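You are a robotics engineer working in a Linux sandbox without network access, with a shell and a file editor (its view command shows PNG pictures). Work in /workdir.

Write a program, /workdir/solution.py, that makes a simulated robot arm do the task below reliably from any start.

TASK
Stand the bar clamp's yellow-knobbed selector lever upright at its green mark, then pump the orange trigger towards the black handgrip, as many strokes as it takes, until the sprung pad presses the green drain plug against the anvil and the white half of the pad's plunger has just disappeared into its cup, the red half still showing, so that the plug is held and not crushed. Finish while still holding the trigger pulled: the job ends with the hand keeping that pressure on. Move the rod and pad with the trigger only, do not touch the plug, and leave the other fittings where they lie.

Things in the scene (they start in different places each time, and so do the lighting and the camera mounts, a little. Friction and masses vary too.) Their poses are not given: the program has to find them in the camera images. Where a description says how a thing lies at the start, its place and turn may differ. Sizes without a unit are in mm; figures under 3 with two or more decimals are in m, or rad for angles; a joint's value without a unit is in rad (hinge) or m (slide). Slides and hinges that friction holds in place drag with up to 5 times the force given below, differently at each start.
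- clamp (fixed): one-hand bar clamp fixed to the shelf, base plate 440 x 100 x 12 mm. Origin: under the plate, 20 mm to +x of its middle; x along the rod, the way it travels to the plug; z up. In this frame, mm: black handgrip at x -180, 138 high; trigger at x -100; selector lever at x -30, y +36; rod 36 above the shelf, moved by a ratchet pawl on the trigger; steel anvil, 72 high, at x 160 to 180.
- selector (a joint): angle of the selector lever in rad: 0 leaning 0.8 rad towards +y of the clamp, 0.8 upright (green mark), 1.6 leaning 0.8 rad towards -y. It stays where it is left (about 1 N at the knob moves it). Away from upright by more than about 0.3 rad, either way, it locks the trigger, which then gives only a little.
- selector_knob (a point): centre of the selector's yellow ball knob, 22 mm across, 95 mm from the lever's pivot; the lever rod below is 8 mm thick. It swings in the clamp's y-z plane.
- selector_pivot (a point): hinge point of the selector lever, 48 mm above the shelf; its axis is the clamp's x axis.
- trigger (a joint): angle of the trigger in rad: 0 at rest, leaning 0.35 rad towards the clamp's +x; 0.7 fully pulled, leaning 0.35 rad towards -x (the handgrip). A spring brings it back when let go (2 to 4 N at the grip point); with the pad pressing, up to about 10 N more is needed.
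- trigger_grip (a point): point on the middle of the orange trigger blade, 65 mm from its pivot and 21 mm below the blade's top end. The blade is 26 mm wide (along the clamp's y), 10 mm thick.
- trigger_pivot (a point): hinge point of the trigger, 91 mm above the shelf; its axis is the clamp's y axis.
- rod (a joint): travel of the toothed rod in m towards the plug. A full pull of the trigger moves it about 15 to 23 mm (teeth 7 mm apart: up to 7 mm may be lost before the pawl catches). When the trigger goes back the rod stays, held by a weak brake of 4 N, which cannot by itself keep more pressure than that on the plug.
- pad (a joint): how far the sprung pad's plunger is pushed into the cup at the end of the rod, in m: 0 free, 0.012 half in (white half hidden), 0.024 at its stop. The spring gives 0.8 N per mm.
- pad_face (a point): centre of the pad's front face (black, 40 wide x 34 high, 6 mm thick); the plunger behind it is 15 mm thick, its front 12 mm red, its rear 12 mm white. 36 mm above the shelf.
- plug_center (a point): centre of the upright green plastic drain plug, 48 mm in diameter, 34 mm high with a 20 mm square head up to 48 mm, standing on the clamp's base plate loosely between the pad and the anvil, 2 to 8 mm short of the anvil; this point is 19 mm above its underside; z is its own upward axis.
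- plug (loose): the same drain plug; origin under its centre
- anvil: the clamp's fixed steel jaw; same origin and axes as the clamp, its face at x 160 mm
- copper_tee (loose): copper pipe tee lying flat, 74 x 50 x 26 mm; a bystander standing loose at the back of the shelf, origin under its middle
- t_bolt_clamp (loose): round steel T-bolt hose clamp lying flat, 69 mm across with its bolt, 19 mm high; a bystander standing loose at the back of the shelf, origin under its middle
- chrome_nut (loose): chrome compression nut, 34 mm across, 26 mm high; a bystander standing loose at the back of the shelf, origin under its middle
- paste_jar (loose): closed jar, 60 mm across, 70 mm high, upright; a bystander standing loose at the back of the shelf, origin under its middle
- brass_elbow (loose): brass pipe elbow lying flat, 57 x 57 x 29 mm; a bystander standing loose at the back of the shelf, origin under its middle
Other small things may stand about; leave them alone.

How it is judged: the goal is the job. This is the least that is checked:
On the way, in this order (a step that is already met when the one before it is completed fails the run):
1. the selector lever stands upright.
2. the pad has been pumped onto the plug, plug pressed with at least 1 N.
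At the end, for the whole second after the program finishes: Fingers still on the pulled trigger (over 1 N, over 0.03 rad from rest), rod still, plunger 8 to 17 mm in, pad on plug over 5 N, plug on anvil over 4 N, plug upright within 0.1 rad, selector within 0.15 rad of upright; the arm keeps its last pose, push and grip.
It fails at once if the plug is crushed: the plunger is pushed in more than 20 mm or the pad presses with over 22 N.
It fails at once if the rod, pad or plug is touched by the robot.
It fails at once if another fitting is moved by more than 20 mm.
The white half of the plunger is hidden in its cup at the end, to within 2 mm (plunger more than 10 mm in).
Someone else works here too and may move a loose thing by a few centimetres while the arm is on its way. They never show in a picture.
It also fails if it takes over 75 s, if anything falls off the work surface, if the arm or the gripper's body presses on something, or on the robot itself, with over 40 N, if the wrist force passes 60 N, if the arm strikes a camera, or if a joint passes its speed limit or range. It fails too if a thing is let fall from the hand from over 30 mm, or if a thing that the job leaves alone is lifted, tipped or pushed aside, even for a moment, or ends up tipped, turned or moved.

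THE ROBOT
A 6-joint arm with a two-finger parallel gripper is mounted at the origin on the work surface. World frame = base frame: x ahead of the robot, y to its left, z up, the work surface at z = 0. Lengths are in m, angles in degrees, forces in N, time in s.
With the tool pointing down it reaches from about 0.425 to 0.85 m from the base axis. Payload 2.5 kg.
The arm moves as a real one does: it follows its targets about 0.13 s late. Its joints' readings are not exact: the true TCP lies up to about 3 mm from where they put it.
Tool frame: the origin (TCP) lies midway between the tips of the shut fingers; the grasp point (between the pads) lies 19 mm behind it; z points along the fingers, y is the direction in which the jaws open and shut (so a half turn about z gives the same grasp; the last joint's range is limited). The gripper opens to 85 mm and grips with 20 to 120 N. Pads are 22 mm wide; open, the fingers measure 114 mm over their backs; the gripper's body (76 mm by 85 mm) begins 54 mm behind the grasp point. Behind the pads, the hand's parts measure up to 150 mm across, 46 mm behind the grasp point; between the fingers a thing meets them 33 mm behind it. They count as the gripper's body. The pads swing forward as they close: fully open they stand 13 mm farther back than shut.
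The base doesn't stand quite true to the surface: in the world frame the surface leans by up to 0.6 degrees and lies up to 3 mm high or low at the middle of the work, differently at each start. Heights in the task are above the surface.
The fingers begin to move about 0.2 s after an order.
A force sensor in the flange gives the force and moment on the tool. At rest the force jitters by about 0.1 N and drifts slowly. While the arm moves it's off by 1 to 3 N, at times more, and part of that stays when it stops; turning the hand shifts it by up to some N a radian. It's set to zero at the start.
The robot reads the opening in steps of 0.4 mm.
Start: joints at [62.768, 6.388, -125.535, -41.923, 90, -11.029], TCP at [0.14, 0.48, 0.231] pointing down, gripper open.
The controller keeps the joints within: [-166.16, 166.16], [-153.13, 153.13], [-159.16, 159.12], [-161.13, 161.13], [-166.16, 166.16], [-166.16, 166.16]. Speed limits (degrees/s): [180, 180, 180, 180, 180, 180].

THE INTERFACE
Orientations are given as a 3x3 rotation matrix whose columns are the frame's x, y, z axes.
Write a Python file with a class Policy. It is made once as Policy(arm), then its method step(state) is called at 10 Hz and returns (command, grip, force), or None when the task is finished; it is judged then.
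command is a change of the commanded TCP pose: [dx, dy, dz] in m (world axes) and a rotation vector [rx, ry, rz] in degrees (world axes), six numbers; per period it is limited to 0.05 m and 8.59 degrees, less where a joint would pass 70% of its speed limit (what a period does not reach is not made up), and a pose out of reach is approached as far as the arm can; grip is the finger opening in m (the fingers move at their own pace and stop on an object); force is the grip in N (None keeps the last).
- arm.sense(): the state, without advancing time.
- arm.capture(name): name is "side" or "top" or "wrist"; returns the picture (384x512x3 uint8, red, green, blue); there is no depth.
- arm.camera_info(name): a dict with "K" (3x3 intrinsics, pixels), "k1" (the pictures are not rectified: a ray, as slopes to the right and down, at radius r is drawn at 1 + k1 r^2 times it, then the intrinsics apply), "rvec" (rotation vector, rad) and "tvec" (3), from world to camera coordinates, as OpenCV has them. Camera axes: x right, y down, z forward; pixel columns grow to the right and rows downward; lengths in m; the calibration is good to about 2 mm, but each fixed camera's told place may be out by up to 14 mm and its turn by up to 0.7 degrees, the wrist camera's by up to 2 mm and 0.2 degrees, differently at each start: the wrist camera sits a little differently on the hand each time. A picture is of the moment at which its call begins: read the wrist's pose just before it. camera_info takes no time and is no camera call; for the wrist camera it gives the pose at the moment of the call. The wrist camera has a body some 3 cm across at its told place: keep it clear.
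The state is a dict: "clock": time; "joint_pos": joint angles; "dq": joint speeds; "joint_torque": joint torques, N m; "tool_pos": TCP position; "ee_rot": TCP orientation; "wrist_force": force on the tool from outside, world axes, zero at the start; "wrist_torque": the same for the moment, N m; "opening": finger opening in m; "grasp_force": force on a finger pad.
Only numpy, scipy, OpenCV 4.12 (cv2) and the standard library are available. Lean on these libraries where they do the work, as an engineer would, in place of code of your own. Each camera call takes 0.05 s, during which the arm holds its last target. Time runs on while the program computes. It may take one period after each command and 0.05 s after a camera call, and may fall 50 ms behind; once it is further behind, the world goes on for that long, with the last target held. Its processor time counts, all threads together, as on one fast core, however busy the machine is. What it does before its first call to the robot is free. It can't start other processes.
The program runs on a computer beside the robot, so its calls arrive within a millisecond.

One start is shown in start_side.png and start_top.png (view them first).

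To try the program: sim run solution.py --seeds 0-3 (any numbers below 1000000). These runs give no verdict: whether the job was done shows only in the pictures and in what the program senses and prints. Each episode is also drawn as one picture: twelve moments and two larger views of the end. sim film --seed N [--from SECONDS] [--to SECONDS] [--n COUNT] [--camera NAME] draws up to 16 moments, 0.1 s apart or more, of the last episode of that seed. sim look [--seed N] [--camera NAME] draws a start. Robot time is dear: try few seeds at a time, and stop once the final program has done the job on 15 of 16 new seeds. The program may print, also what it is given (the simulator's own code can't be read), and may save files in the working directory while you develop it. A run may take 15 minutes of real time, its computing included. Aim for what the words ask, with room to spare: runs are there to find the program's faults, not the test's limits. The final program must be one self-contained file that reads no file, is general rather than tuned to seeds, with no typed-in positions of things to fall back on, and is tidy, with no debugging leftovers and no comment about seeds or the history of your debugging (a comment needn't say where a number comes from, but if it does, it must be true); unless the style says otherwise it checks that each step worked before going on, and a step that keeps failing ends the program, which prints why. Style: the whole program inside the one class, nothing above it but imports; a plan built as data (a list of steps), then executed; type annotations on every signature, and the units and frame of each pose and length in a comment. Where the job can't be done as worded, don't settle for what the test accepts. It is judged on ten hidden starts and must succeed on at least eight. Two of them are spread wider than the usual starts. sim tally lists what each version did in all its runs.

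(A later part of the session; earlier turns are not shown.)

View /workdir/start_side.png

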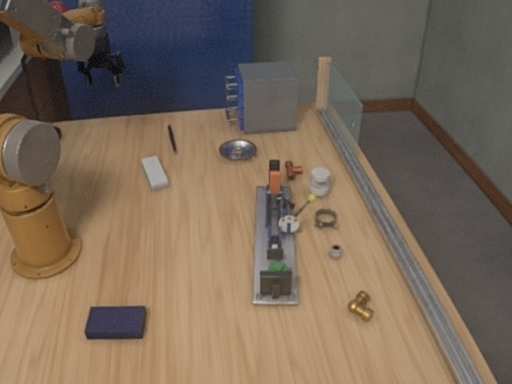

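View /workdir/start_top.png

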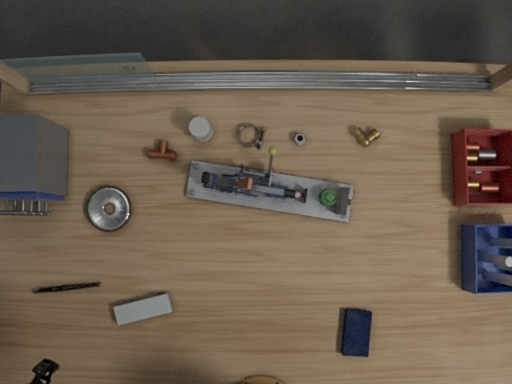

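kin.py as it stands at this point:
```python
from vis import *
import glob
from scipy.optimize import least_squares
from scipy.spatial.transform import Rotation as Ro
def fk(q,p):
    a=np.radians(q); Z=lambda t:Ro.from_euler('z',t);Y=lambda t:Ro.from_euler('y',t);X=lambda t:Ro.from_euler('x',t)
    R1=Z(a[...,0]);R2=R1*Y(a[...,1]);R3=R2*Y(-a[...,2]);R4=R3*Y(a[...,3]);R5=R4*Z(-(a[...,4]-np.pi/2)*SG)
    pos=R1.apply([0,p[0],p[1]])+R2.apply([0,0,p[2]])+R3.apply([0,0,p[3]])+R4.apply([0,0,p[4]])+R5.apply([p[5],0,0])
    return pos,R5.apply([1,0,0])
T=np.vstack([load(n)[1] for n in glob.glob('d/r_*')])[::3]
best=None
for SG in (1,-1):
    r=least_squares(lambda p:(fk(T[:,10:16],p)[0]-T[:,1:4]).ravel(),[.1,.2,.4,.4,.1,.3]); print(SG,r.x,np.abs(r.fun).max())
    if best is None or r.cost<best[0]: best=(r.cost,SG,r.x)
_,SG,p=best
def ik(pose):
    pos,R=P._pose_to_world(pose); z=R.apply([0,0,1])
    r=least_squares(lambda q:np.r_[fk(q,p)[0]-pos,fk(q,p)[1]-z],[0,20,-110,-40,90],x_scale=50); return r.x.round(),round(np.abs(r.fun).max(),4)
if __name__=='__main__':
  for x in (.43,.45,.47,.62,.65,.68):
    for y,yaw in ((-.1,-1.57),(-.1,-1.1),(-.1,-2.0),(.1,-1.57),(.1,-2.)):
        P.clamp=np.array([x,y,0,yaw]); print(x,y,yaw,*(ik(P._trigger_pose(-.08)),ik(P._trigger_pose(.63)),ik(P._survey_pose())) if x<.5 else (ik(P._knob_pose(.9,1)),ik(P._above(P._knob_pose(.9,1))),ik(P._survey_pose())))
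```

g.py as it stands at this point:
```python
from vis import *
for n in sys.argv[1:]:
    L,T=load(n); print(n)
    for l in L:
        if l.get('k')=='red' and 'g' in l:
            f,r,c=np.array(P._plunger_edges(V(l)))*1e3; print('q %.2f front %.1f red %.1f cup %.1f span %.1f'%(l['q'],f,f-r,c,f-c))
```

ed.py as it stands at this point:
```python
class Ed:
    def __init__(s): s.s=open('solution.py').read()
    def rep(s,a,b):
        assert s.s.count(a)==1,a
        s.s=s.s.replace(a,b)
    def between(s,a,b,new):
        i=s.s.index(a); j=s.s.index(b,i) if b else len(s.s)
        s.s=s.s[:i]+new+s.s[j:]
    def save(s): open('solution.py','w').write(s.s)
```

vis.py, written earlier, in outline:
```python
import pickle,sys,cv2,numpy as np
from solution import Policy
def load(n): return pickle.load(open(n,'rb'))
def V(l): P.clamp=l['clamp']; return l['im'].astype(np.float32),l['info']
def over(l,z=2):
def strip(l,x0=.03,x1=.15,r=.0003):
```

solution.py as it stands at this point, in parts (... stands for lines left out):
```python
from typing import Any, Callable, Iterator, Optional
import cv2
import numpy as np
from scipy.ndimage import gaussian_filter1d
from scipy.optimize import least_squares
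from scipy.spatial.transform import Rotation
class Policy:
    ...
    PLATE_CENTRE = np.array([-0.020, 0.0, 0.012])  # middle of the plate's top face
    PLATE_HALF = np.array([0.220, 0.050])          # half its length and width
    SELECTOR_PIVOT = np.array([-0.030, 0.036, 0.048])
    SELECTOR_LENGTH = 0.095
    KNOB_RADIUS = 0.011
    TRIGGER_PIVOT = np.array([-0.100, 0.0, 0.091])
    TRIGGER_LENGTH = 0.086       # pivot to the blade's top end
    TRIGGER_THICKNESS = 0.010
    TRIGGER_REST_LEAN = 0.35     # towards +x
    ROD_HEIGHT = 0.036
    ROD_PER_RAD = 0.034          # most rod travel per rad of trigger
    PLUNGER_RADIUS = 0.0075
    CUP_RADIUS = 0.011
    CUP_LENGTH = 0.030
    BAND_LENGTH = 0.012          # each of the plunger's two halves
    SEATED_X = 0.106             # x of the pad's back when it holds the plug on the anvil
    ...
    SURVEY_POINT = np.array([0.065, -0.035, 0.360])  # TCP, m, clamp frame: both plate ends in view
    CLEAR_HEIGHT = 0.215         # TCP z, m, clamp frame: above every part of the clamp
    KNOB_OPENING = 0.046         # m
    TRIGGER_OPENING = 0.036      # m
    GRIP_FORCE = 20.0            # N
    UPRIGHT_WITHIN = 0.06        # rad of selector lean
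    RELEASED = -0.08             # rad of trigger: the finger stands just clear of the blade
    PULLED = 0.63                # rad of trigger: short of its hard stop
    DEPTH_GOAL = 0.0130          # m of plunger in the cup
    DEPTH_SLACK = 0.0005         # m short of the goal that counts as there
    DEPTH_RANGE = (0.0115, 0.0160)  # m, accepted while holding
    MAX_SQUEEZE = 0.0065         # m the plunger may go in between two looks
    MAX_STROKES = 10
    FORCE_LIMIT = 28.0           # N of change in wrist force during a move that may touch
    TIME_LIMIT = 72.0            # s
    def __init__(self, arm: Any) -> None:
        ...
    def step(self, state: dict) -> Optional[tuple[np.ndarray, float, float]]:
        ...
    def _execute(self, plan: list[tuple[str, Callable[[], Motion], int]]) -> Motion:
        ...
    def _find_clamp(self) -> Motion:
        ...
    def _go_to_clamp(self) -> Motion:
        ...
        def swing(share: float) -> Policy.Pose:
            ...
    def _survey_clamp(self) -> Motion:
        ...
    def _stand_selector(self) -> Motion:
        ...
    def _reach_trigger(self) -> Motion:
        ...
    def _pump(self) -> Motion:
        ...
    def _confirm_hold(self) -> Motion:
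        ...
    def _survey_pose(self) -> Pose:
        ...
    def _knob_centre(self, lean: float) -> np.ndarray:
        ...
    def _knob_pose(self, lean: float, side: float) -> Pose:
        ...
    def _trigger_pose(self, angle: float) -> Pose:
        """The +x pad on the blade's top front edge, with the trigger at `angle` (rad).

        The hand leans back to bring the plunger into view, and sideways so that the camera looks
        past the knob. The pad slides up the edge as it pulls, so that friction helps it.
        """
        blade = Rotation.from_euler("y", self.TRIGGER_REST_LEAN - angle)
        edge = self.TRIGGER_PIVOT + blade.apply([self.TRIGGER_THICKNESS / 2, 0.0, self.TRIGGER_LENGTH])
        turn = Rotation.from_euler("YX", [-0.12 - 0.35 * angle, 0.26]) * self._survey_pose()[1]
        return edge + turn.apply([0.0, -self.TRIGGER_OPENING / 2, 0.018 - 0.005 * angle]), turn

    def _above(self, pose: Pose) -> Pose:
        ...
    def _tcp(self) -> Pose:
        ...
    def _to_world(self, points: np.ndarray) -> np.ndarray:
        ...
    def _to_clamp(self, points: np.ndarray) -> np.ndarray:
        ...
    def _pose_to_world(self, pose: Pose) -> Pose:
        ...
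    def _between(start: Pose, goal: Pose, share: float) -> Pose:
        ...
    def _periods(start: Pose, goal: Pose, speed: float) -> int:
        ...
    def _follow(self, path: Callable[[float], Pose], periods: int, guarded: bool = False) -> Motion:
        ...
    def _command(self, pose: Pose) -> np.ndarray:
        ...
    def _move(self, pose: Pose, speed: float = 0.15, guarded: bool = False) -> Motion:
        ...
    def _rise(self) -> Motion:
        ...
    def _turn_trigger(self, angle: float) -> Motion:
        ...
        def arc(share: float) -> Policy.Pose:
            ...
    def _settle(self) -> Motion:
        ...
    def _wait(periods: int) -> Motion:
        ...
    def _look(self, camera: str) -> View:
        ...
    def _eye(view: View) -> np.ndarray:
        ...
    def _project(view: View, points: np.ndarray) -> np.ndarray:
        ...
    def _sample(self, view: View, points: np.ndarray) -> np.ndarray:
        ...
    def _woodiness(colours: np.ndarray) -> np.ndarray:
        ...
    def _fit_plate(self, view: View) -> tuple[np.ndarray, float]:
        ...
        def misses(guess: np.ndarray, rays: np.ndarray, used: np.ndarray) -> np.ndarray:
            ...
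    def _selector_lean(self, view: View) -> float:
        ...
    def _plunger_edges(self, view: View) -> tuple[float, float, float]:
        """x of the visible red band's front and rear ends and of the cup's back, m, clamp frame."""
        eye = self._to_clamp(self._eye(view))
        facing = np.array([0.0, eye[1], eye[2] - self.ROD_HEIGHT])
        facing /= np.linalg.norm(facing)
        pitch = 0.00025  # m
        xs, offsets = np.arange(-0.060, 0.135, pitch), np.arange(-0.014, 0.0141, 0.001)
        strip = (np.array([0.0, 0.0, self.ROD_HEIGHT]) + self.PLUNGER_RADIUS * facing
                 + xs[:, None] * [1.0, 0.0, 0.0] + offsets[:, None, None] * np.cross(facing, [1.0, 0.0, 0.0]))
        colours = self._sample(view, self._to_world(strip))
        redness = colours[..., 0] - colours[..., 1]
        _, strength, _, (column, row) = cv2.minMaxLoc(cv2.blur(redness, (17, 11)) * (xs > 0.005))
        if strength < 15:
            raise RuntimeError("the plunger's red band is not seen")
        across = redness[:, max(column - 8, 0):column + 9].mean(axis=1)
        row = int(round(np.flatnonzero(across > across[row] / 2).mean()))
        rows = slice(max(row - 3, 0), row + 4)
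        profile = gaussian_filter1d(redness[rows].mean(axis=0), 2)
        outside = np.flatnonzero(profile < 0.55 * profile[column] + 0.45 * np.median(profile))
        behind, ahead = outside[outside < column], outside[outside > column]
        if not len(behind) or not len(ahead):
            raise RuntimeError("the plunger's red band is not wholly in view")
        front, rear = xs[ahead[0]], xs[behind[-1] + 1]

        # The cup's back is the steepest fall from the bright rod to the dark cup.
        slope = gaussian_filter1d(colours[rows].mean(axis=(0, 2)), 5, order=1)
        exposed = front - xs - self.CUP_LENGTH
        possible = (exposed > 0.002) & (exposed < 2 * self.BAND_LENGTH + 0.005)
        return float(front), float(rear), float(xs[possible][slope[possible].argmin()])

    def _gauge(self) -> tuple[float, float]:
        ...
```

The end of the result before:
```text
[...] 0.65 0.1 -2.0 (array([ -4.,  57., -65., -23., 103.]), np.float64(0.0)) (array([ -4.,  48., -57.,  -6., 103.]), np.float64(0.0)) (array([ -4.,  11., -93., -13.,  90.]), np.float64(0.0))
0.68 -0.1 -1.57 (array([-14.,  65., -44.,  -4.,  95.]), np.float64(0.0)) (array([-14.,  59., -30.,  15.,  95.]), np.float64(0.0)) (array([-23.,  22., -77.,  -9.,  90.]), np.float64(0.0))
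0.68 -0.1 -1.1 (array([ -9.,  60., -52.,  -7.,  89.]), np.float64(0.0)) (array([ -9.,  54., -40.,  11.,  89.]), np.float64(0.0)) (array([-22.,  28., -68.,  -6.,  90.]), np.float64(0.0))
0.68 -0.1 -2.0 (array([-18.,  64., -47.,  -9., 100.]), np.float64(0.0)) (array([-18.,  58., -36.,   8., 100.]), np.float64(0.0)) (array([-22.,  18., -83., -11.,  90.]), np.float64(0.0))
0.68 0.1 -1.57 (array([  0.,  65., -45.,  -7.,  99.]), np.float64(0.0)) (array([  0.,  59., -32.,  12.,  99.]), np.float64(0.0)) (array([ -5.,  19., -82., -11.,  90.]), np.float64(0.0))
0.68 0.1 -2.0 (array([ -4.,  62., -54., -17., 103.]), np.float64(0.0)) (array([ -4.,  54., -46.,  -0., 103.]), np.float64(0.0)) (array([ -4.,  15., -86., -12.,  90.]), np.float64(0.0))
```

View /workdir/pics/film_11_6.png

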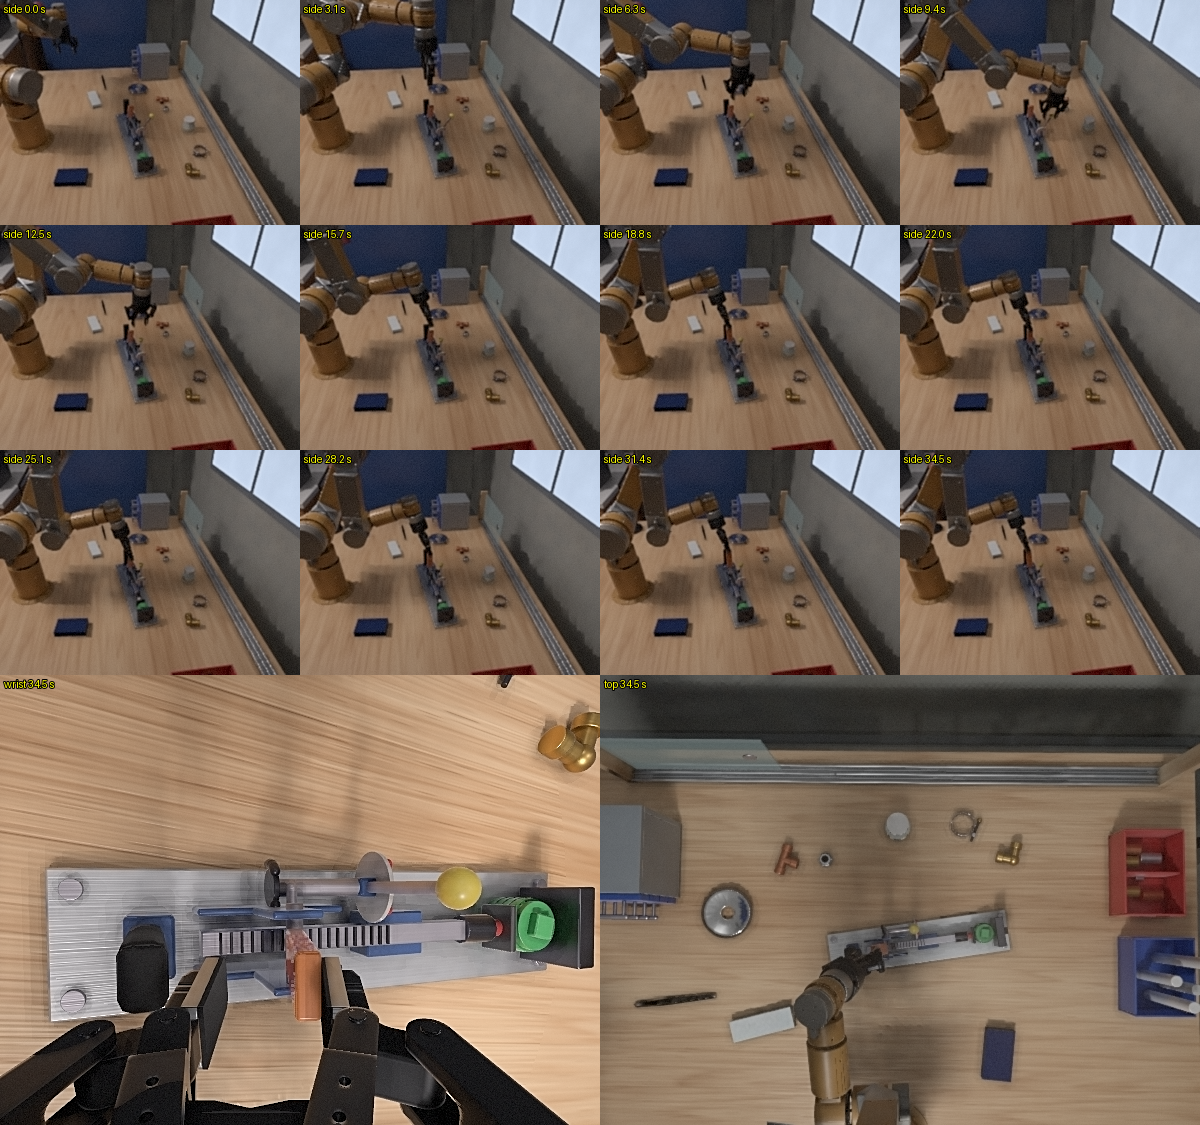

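```bash
cd /workdir; cat > opt.py <<'E'
from kin import *
camp=np.array([.0747,.0102,-.1428]); camR=np.array([[0,-.9565,-.2919],[1,0,0],[0,-.2919,.9565]])
def pose(q,yaw,roll,t0,t1,dy):
    blade=Ro.from_euler('y',.35-q); edge=P.TRIGGER_PIVOT+blade.apply([.005,dy,.086])
    turn=Ro.from_euler('YXZ',[-t0-t1*q,roll,np.pi/2-yaw])*Ro.from_euler('x',np.pi)
    return edge+turn.apply([.011 if yaw else 0,-.018,.018-.005*q]),turn
for par in [(0,.26,.12,.35,0),(0,.2,.12,.2,0),(.25,.1,.12,.3,-.006),(.35,.05,.12,.3,-.006),(.35,.1,.12,.3,-.006),(.5,0,.15,.3,-.005),(.5,.05,.15,.3,-.005),(.6,0,.17,.3,-.005),(.7,0,.2,.3,-.004)]:
    cl=[];uv=[]
    for q in np.linspace(-.08,.63,8):
        pp,R=pose(q,*par); e=pp+R.apply(camp); c=[]
        for x in np.arange(-.02,.11,.002):
            d=np.array([x,.002,.0435])-e; d/=np.linalg.norm(d); c.append(np.linalg.norm(np.cross(P._knob_centre(0)-e,d))-.011)
        cl.append((min(c),min(c[35:]))); v=camR.T@R.inv().apply([.115,0,.0435]-e); uv.append(v[:2]/v[2]*351.7+[262,192])
    j=[]
    for c in [(.47,-.1,0,-1.1),(.44,-.1,0,-1.1),(.44,-.1,0,-1.57)]:
        P.clamp=np.array(c); j.append([ik(pose(q,*par))[0][2] for q in (-.08,.63)])
    uv=np.array(uv); print(par,'clear',(np.min(cl,0)*1e3).round(1),'umax',uv[:,0].max().round(),'vmin',uv[:,1].min().round(),np.array(j).ravel())
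E
python3 opt.py
```

```text
1 [0.09328102 0.06397717 0.38710189 0.2605869  0.25486874 0.0379764 ] 0.0788480860044816
-1 [0.09566 0.3138  0.35404 0.30158 0.22698 0.23284] 9.115930232894698e-11
(0, 0.26, 0.12, 0.35, 0) clear [8.3 8.7] umax 476.0 vmin 219.0 [-156. -162. -162. -192. -154. -152.]
(0, 0.2, 0.12, 0.2, 0) clear [4.9 5.6] umax 479.0 vmin 210.0 [-154. -161. -160. -193. -152. -151.]
(0.25, 0.1, 0.12, 0.3, -0.006) clear [-2.1 -0.6] umax 481.0 vmin 145.0 [-149. -157. -154. -162. -147. -144.]
(0.35, 0.05, 0.12, 0.3, -0.006) clear [-4.3 -0.9] umax 477.0 vmin 115.0 [-146. -154. -152. -160. -144. -142.]
(0.35, 0.1, 0.12, 0.3, -0.006) clear [-1.4  1.5] umax 479.0 vmin 126.0 [-148. -156. -154. -162. -146. -144.]
(0.5, 0, 0.15, 0.3, -0.005) clear [-5.5  0.4] umax 457.0 vmin 81.0 [-144. -152. -150. -158. -141. -139.]
(0.5, 0.05, 0.15, 0.3, -0.005) clear [-2.8  2.3] umax 461.0 vmin 91.0 [-146. -154. -152. -160. -144. -141.]
(0.6, 0, 0.17, 0.3, -0.005) clear [-3.6  3. ] umax 443.0 vmin 66.0 [-145. -152. -150. -158. -141. -138.]
(0.7, 0, 0.2, 0.3, -0.004) clear [-2.  5.] umax 424.0 vmin 56.0 [-145. -152. -151. -158. -141. -138.]
```

```bash
cd /workdir; python3 - <<'E' && python3 g.py d/r_4738_4211.pkl && cat solution.py tail.py > dev.py && sim run dev.py --seeds 2-5
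from ed import Ed
e=Ed()
e.rep('''        past the knob. The pad slides up the edge as it pulls, so that friction helps it.
''','''        past the knob: less so when the wrist, over the handgrip, would come too near the base for
        the elbow. The pad slides up the edge as it pulls, so that friction helps it.
''')
e.rep('''        turn = Rotation.from_euler("YX", [-0.12 - 0.35 * angle, 0.26])''','''        from_base = np.linalg.norm(self._to_world(np.array([-0.200, 0.0, 0.0]))[:2])
        sideways = np.interp(from_base, [0.38, 0.43], [0.13, 0.26])
        turn = Rotation.from_euler("YX", [-0.12 - 0.32 * angle, sideways])''')
e.rep('''the bright rod to the dark cup.
        slope = gaussian_filter1d(colours[rows].mean(axis=(0, 2)), 5, order=1)''','''the bright rod to the dark cup; in blue the knob is dark too.
        slope = gaussian_filter1d(colours[rows, :, 2].mean(axis=0), 5, order=1)''')
e.save()
E
```

```text
d/r_4738_4211.pkl
q -0.08 front 59.8 red 11.3 cup 7.0 span 52.8
q 0.63 front 79.0 red 11.0 cup 26.5 span 52.5
q -0.08 front 80.0 red 11.3 cup 27.5 span 52.5
q 0.63 front 92.8 red 11.0 cup 40.5 span 52.3
q -0.08 front 94.0 red 11.3 cup 41.5 span 52.5
q 0.48 front 103.0 red 11.0 cup 50.8 span 52.3
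q 0.63 front 106.5 red 11.0 cup 54.3 span 52.3
q -0.08 front 107.5 red 11.0 cup 55.3 span 52.3
q 0.29 front 107.3 red 11.3 cup 58.5 span 48.8
q 0.55 front 107.3 red 8.3 cup 65.8 span 41.5
q 0.60 front 107.5 red 7.5 cup 66.8 span 40.8
q 0.63 front 107.8 red 7.3 cup 67.5 span 40.3
q 0.63 front 107.8 red 7.3 cup 67.5 span 40.3
seed 2: ran (34.78 s, 0.08 s of it while the program computed)
  peaks (forces smoothed over 0.04 s; joint_speed as a share of its limit): {'wrist_N': 13.57, 'joint_speed': 0.39}
  printed:
    3.7 plate (array([ 0.5158,  0.0397, -0.0023, -1.1994]), 0.5833333333333334) [-11.354   -1.6636  -2.3181   4.8699]
    4.4 plate (array([ 0.5159,  0.0398, -0.002 , -1.2   ]), 0.6666666666666666) [ 0.1273  0.1096  0.2847 -0.5692]
    6.9 lean 0.505
    12.1 lean 0.010
    16.8 q -0.08 x 58.5 d 0.0 F 0.0 | 19.0 q 0.63 x 78.5 d 0.4 F 9.4
    20.5 q -0.08 x 78.9 d 0.1 F 0.0 | 22.7 q 0.63 x 92.4 d 0.3 F 10.4
    24.2 q -0.08 x 92.8 d 0.0 F 0.0 | 25.7 q 0.32 x 97.8 d 0.3 F 8.5 | 26.8 q 0.58 x 105.3 d 0.3 F 9.0 | 27.4 q 0.63 x 106.3 d 0.3 F 10.8
    28.9 q -0.08 x 106.5 d 0.3 F 0.0 | 29.8 q 0.11 x 106.5 d 0.3 F 2.0 | 30.7 q 0.30 x 106.5 d 4.5 F 9.8 | 31.6 q 0.49 x 106.8 d 9.5 F 11.7 | 32.3 q 0.60 x 107.5 d 12.1 F 11.1 | 32.8 q 0.62 x 107.5 d 12.6 F 13.6 | 33.4 q 0.62 x 107.5 d 12.6 F 13.4 | Holding: plunger 12.6 mm in, trigger at 0.62 rad, pull 13.4 N.
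    free 0.05250000000000005 jmin [ -15.   -3. -143. -106.   74.  -36.] jmax [ 63.  36. -99. -14.  98.  67.]
    d/r_5159_5397.pkl
seed 3: ran (35.19 s, 0.09 s of it while the program computed)
  peaks (forces smoothed over 0.04 s; joint_speed as a share of its limit): {'wrist_N': 11.88, 'joint_speed': 0.39}
  printed:
    4.1 plate (array([ 0.5225, -0.1148, -0.0037, -1.3802]), 0.6666666666666666) [ -1.6779   9.742   -3.6648 -18.8807]
    4.8 plate (array([ 0.5224, -0.1149, -0.0038, -1.3802]), 0.625) [-0.0311 -0.105  -0.1322  0.0563]
    7.3 lean 0.585
    12.7 lean 0.030
    17.4 q -0.08 x 59.3 d 0.0 F 0.0 | 19.6 q 0.63 x 78.8 d 0.8 F 10.1
    21.1 q -0.08 x 79.5 d 0.5 F 0.0 | 23.3 q 0.63 x 92.5 d 1.0 F 9.3
    24.8 q -0.08 x 93.5 d 0.5 F 0.0 | 26.2 q 0.30 x 97.5 d 1.0 F 8.3 | 27.3 q 0.57 x 105.0 d 1.0 F 8.1 | 27.9 q 0.63 x 106.5 d 1.0 F 10.6
    29.4 q -0.08 x 107.3 d 0.8 F 0.0 | 30.3 q 0.11 x 107.3 d 0.8 F 2.6 | 31.2 q 0.30 x 107.0 d 5.0 F 10.6 | 32.1 q 0.49 x 107.0 d 10.5 F 11.9 | 32.7 q 0.57 x 107.5 d 12.2 F 11.5 | 33.2 q 0.59 x 107.5 d 12.6 F 10.6 | 33.8 q 0.59 x 107.5 d 12.6 F 10.7 | Holding: plunger 12.6 mm in, trigger at 0.59 rad, pull 10.7 N.
    free 0.05300000000000005 jmin [ -31.    1. -143. -111.   76.  -43.] jmax [ 63.  38. -93. -14.  97.  63.]
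    d/r_5224_3850.pkl
seed 4: ran (31.69 s, 0.09 s of it while the program computed)
  peaks (forces smoothed over 0.04 s; joint_speed as a share of its limit): {'wrist_N': 12.37, 'joint_speed': 0.38}
  printed:
    3.9 plate (array([ 0.5307, -0.0744, -0.0007, -1.7463]), 0.6666666666666666) [ 9.8881 -4.8809 -0.7352 33.9205]
    4.6 plate (array([ 0.5304, -0.0745, -0.0006, -1.7469]), 0.7083333333333334) [-0.3283 -0.0613  0.0901 -0.5804]
    7.1 lean 0.545
    12.3 lean 0.025
    17.0 q -0.08 x 73.0 d 0.0 F 0.0 | 19.2 q 0.63 x 95.5 d 0.3 F 8.8
    20.7 q -0.08 x 95.0 d 0.0 F 0.0 | 22.0 q 0.26 x 97.8 d 0.5 F 8.1 | 23.1 q 0.52 x 106.5 d 0.3 F 8.4 | 23.8 q 0.63 x 109.5 d 0.3 F 10.2
    25.3 q -0.08 x 108.8 d 0.3 F 0.0 | 26.2 q 0.11 x 108.8 d 0.5 F 1.8 | 27.1 q 0.30 x 109.0 d 4.5 F 9.5 | 28.0 q 0.49 x 109.9 d 9.8 F 11.7 | 28.7 q 0.59 x 110.5 d 11.9 F 11.3 | 29.2 q 0.62 x 110.8 d 12.3 F 11.7 | 29.7 q 0.63 x 110.8 d 12.3 F 12.9
    30.3 q 0.63 x 110.8 d 12.3 F 12.8
    Holding: plunger 12.3 mm in, trigger at 0.63 rad, pull 12.8 N.
    free 0.05325000000000005 jmin [ -26.   -7. -133.  -92.   68.  -16.] jmax [ 63.  37. -94. -14.  98.  83.]
    d/r_5304_4254.pkl
seed 5: ran (28.89 s, 0.09 s of it while the program computed)
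  peaks (forces smoothed over 0.04 s; joint_speed as a share of its limit): {'wrist_N': 14.39, 'joint_speed': 0.42}
  printed:
    3.8 plate (array([ 0.4825, -0.0497, -0.0029, -1.6726]), 0.6666666666666666) [ 4.6084  0.1984 -2.8771  2.9131]
    4.5 plate (array([ 0.4826, -0.0498, -0.0027, -1.6714]), 0.6666666666666666) [ 0.0511 -0.0934  0.1326  1.2188]
    7.0 lean 0.820
    13.1 lean 0.020
    17.8 q -0.08 x 85.3 d 0.0 F 0.0 | 19.8 q 0.54 x 104.6 d 0.6 F 7.0 | 20.5 q 0.63 x 106.5 d 0.8 F 10.4
    22.0 q -0.08 x 106.9 d 0.6 F 0.0 | 22.9 q 0.11 x 106.8 d 0.5 F 1.8 | 23.8 q 0.30 x 106.5 d 5.3 F 10.4 | 24.7 q 0.49 x 107.3 d 10.0 F 11.4 | 25.4 q 0.58 x 107.6 d 12.3 F 10.5 | 25.9 q 0.60 x 107.8 d 12.4 F 11.9 | 26.4 q 0.62 x 108.0 d 12.4 F 13.5 | 26.9 q 0.63 x 108.0 d 12.6 F 13.8
    27.5 q 0.63 x 108.0 d 12.6 F 13.8
    Holding: plunger 12.6 mm in, trigger at 0.63 rad, pull 13.8 N.
    free 0.052000000000000046 jmin [ -27.  -14. -144. -101.   69.  -21.] jmax [ 63.  37. -96. -13.  98.  81.]
    d/r_4825_4502.pkl
seed 2 drawn, picture: /workdir/pics/film_15_2.png
seed 3 drawn, picture: /workdir/pics/film_15_3.png
seed 4 drawn, picture: /workdir/pics/film_15_4.png
seed 5 drawn, picture: /workdir/pics/film_15_5.png
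4 run
```

```bash
cd /workdir; python3 - <<'E'
from vis import *
I=[];J=[]
for n in ['d/r_5159_5397.pkl','d/r_5224_3850.pkl','d/r_5304_4254.pkl','d/r_4825_4502.pkl']:
    L,T=load(n); G=[l for l in L if 'g' in l]; I+=[over(G[0],2)[300:700,100:],over(G[-1],2)[300:700,100:]]; J+=[strip(l) for l in G[-6:-2]]
    print(n); print(' '.join('%.1f'%(P._plunger_edges(V(l))[2]*1e3) for l in G))
cv2.imwrite('m.png',grid(I,2)); cv2.imwrite('n.png',grid(J,4))
np.set_printoptions(precision=2,suppress=True,linewidth=200)
from scipy.spatial.transform import Rotation as Ro
C=Ro.from_euler('z',P.clamp[3]).as_matrix()
for a,b in ((8.5,12.5),(16,21.5)):
  m=(T[:,0]>a)&(T[:,0]<b); t=T[m]
  print(np.c_[t[:,0],(t[:,1:4]-P.clamp[:3])@C*1e3,(t[:,1:4]-t[:,4:7])@C*1e3,(t[:,7:10]-t[0,7:10])@C,t[:,16]*1e3,t[:,17]])
E
```

View /workdir/m.png

View /workdir/n.png

```text
d/r_5159_5397.pkl
6.0 26.3 26.5 40.3 40.3 45.5 53.0 54.0 54.3 54.3 58.5 63.8 66.5 67.0 66.8
d/r_5224_3850.pkl
6.3 26.5 27.0 40.5 41.0 45.5 53.0 54.5 55.0 55.0 59.0 64.5 66.3 66.8 66.8
d/r_5304_4254.pkl
19.8 42.5 41.8 45.0 53.5 56.5 55.8 56.0 60.3 66.3 68.5 69.5 69.8 69.8
d/r_4825_4502.pkl
33.3 53.3 55.3 55.5 55.3 59.8 65.3 67.0 67.5 68.0 68.0 68.0
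[[  8.59 -33.1   94.93 126.89   0.06  -0.19  13.81   0.     0.     0.    46.08  -0.08]
 [  8.69 -33.1   94.85 114.78   0.06  -0.27  11.89   1.55   0.39  -0.68  46.08  -0.08]
 [  8.79 -33.12  94.78 104.24   0.05  -0.34   9.32   0.92   0.02   0.1   46.08  -0.08]
 [  8.89 -33.11  94.85  96.05   0.06  -0.27   6.32   1.19   0.06  -0.09  46.08  -0.08]
 [  8.99 -33.03  94.92  90.58   0.14  -0.2    2.7    1.23  -0.35  -0.14  46.08  -0.08]
 [  9.09 -33.01  95.04  88.23   0.15   0.16  -0.03   0.41  -0.24  -0.09  46.08  -0.08]
 [  9.19 -33.01  95.21  88.21   0.13   1.03  -1.13   0.48   0.41   0.89  46.08  -0.08]
 [  9.29 -33.16  93.78  87.77  -0.05   0.73  -3.27   1.02   0.02  -0.06  46.08  -0.08]
 [  9.39 -33.36  92.94  89.73  -0.29   1.47  -3.55   1.01  -0.15  -0.06  46.08  -0.08]
 [  9.49 -33.45  91.7   92.36  -0.43   2.24  -3.57   1.24  -0.1    0.2   46.08  -0.08]
 [  9.59 -33.19  89.8   95.11  -0.24   2.78  -3.82   1.14  -0.43   0.44  46.08  -0.08]
 [  9.69 -32.96  87.51  98.16  -0.07   3.36  -3.98   0.85   0.3   -0.09  46.08  -0.08]
 [  9.79 -32.85  84.78 101.27  -0.04   3.92  -4.21   0.69   3.79  -3.41  46.08  -0.08]
 [  9.89 -32.82  81.64 104.64  -0.09   4.44  -4.21   0.16   1.62  -2.3   46.08  -0.08]
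 [  9.99 -32.79  78.08 108.07  -0.14   4.89  -4.07   0.37   2.33  -2.51  46.08  -0.08]
 [ 10.09 -32.77  74.18 111.42  -0.21   5.28  -3.86  -0.46   2.21  -2.12  46.08  -0.08]
 [ 10.19 -32.74  69.99 114.64  -0.26   5.62  -3.56  -0.72   2.29  -1.83  46.08  -0.08]
 [ 10.29 -32.71  65.56 117.63  -0.32   5.86  -3.22  -0.85   2.07  -2.34  46.08  -0.08]
 [ 10.39 -32.7   60.95 120.36  -0.39   6.    -2.81  -1.22   2.08  -1.39  46.08  -0.08]
 [ 10.49 -32.69  56.25 122.82  -0.47   6.03  -2.35  -2.69   1.66  -2.12  46.08  -0.08]
 [ 10.59 -32.51  51.63 124.97  -0.36   6.01  -1.86  -1.48   1.99  -1.58  46.08  -0.08]
 [ 10.69 -32.39  47.09 126.7   -0.32   5.86  -1.45  -2.33   2.08  -1.01  46.08  -0.08]
 [ 10.79 -32.23  42.73 128.11  -0.22   5.59  -1.06  -2.77   2.22  -0.11  46.08  -0.08]
 [ 10.89 -32.06  38.64 129.21  -0.11   5.19  -0.72  -1.86   2.     0.14  46.08  -0.08]
 [ 10.99 -31.92  34.9  129.99  -0.03   4.64  -0.45  -2.67   2.38   0.73  46.08  -0.08]
 [ 11.09 -31.74  31.6  130.53   0.11   3.97  -0.26  -2.59   2.45   1.12  46.08  -0.08]
 [ 11.19 -31.62  28.84 130.86   0.21   3.18  -0.13  -2.07   2.54   1.59  46.08  -0.08]
 [ 11.29 -31.53  26.72 131.06   0.27   2.29  -0.04  -2.56   1.97   2.23  46.08  -0.08]
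 [ 11.39 -31.41  25.27 131.09   0.38   1.27  -0.04  -2.12   2.01   2.23  46.08  -0.08]
 [ 11.49 -31.41  24.63 131.13   0.39   0.63  -0.01  -2.12   1.94   2.58  46.08  -0.08]
 [ 11.59 -31.42  24.49 131.13   0.37   0.49  -0.    -1.97   2.38   2.97  46.08  -0.08]
 [ 11.69 -31.44  24.44 131.12   0.36   0.44  -0.01  -1.69   2.04   3.72  46.08  -0.08]
 [ 11.79 -31.34  24.38 131.03   0.49  -2.     0.2   -1.06   1.07   2.72  46.08  -0.08]
 [ 11.89 -30.47  24.83 129.9    1.44  -5.96  -0.38   1.48  -2.05   0.32  46.08  -0.08]
 [ 11.99 -30.61  29.03 129.79   1.33  -4.14  -0.18   0.65  -0.63   0.79  46.08  -0.08]
 [ 12.09 -30.93  31.97 129.99   1.01  -1.19  -4.69   0.94  -0.83  -0.13  46.08  -0.08]
 [ 12.19 -31.47  31.31 132.01   0.47  -1.86 -14.82   0.77  -1.03  -1.    46.08  -0.08]
 [ 12.29 -31.66  31.62 142.47   0.29  -1.55 -20.96   0.94  -1.89  -0.11  46.08  -0.08]
 [ 12.39 -31.67  32.04 158.02   0.27  -1.12 -23.52   1.63  -0.53   0.08  46.08  -0.08]
 [ 12.49 -31.64  32.48 175.81   0.3   -0.69 -22.34   0.75  -1.48   0.69  46.08  -0.08]]
[[  16.04  -75.75    5.    200.47    0.1     0.27    7.69    0.      0.      0.     36.     -0.08]
 [  16.14  -75.74    5.03  193.59    0.11    0.29    8.37    0.64   -0.14    0.38   36.     -0.08]
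 [  16.24  -75.73    5.08  186.14    0.12    0.35    8.67    0.64    0.89   -0.89   36.     -0.08]
 [  16.34  -75.73    5.12  178.42    0.12    0.39    8.52    0.8     0.21   -0.11   36.     -0.08]
 [  16.44  -75.72    5.15  170.79    0.12    0.42    7.9     0.29    0.46    0.12   36.     -0.08]
 [  16.54  -75.71    5.17  163.63    0.14    0.44    6.85    0.12    0.69    0.02   36.     -0.08]
 [  16.64  -75.71    5.15  157.3     0.14    0.42    5.32   -0.4    -0.04    0.94   36.     -0.08]
 [  16.74  -75.71    5.01  152.34    0.14    0.28    3.52    0.12    0.11    0.33   36.     -0.08]
 [  16.84  -75.7     4.9   149.05    0.15    0.17    1.36    0.31   -0.68    0.68   36.     -0.08]
 [  16.94  -75.65    4.89  147.67    0.2     0.16   -0.01   -0.04   -0.45    0.38   36.     -0.08]
 [  17.04  -75.68    4.98  147.62    0.17    0.24   -0.07    0.41   -0.35    0.51   36.     -0.08]
 [  17.14  -75.69    5.    147.71    0.16    0.27    0.03    0.48   -0.17    0.63   36.     -0.08]
 [  17.24  -75.69    4.96  147.71    0.16    0.23    0.02    0.18   -0.34    0.23   36.     -0.08]
 [  17.49  -75.67    4.83  147.41    0.17    0.1    -0.27    0.32   -0.39    0.23   36.     -0.08]
 [  17.59  -75.68    4.81  147.39    0.17    0.08   -0.3     0.38   -0.37   -0.02   36.     -0.08]
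 [  17.69  -75.67    4.8   147.37    0.18    0.07   -0.31    0.23   -0.64    0.27   36.     -0.08]
 [  17.79  -75.67    4.8   147.37    0.17    0.07   -0.32    0.07   -0.48    0.2    36.     -0.08]
 [  17.99  -75.68    4.8   147.36    0.66    0.08   -0.6     0.21   -0.1    -0.08   36.     -0.07]
 [  18.09  -75.97    4.64  147.42    1.78   -0.06   -1.32    1.1     0.26    0.31   36.     -0.05]
 [  18.19  -77.22    3.86  147.09    2.75   -0.8    -2.78    0.41   -0.72    0.29   36.     -0.02]
 [  18.29  -78.34    3.77  148.02    4.57   -0.83   -3.21    3.97    0.31   -2.88   36.      0.02]
 [  18.39  -79.83    3.63  149.13    6.62   -0.91   -3.55    8.6     1.43   -5.95   36.      0.06]
 [  18.49  -83.67    3.66  150.72    6.81   -0.82   -3.38    7.22    1.33   -5.01   36.      0.12]
 [  18.59  -87.47    3.6   152.15    7.39   -0.8    -3.2     6.82    1.81   -5.4    36.      0.17]
 [  18.69  -91.88    3.57  153.5     7.59   -0.76   -2.88    6.58    1.39   -4.95   36.      0.23]
 [  18.79  -96.45    3.5   154.6     7.68   -0.75   -2.52    7.02    1.98   -4.81   36.      0.29]
 [  18.89 -101.11    3.45  155.44    7.58   -0.74   -2.13    6.1     1.35   -4.32   36.      0.35]
 [  18.99 -105.69    3.39  155.98    7.27   -0.73   -1.76    6.76    0.93   -4.77   36.      0.4 ]
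 [  19.09 -110.02    3.3   156.22    6.78   -0.75   -1.47    6.48    1.51   -4.8    36.      0.45]
 [  19.19 -113.98    3.24  156.25    6.06   -0.76   -1.25    5.8     0.87   -4.16   36.      0.49]
 [  19.29 -117.4     3.17  156.19    5.14   -0.79   -1.07    6.38    1.58   -4.6    36.      0.52]
 [  19.39 -120.13    3.13  156.2     4.01   -0.8    -0.87    5.85    1.38   -4.22   36.      0.54]
 [  19.49 -122.01    3.12  156.24    2.69   -0.81   -0.75    5.82    0.78   -3.89   36.      0.54]
 [  19.59 -122.86    3.11  156.26    1.84   -0.82   -0.73    5.82    1.22   -3.35   36.      0.54]
 [  19.69 -123.01    3.12  156.27    1.69   -0.81   -0.72    6.17    1.32   -3.58   36.      0.54]
 [  19.79 -123.      3.12  156.26    1.7    -0.8    -0.73    5.94    1.22   -3.11   36.      0.54]
 [  19.99 -122.98    3.12  156.25    3.5    -0.78   -0.47    6.96    1.44   -3.59   36.      0.57]
 [  20.09 -124.28    3.14  156.26    5.46   -0.71    0.14    6.94    0.14   -4.3    36.      0.61]
 [  20.19 -127.16    3.13  155.86    4.34   -0.68    0.13    5.68    0.69   -3.67   36.      0.63]
 [  20.29 -128.55    3.07  155.43    2.96   -0.74   -0.29    8.03    0.94   -5.45   36.      0.63]
 [  20.39 -128.82    3.07  155.31    2.68   -0.75   -0.42    8.9     1.16   -4.94   36.      0.63]
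 [  20.49 -128.82    3.09  155.3     2.68   -0.73   -0.42    8.92    1.16   -5.     36.      0.63]
 [  20.69 -128.8     3.09  155.29    1.38   -0.75   -0.73    9.07    1.23   -5.2    36.      0.61]
 [  20.79 -128.59    3.25  155.36   -2.03   -0.65   -1.34    6.09   -1.72   -1.13   36.      0.57]
 [  20.89 -127.44    3.39  155.78   -6.34   -0.59   -1.62    0.65   -2.53    1.4    36.      0.5 ]
 [  20.99 -122.73    3.84  156.75   -8.42   -0.25   -0.99    0.89   -1.61    1.65   36.      0.42]
 [  21.09 -115.86    4.29  157.44   -9.11    0.08    0.03    0.76   -0.96    1.81   36.      0.32]
 [  21.19 -108.26    4.57  157.74   -9.25    0.23    1.45    1.44   -1.69    1.73   36.      0.23]
 [  21.29 -100.52    4.91  157.39   -8.84    0.45    2.92    1.05   -0.87    1.12   36.      0.13]
 [  21.39  -93.02    5.28  156.05   -7.73    0.72    3.82    0.7    -0.31    2.39   36.      0.05]
 [  21.49  -86.14    5.53  154.12   -5.86    0.88    4.1     2.01   -1.47    2.61   36.     -0.02]]
```

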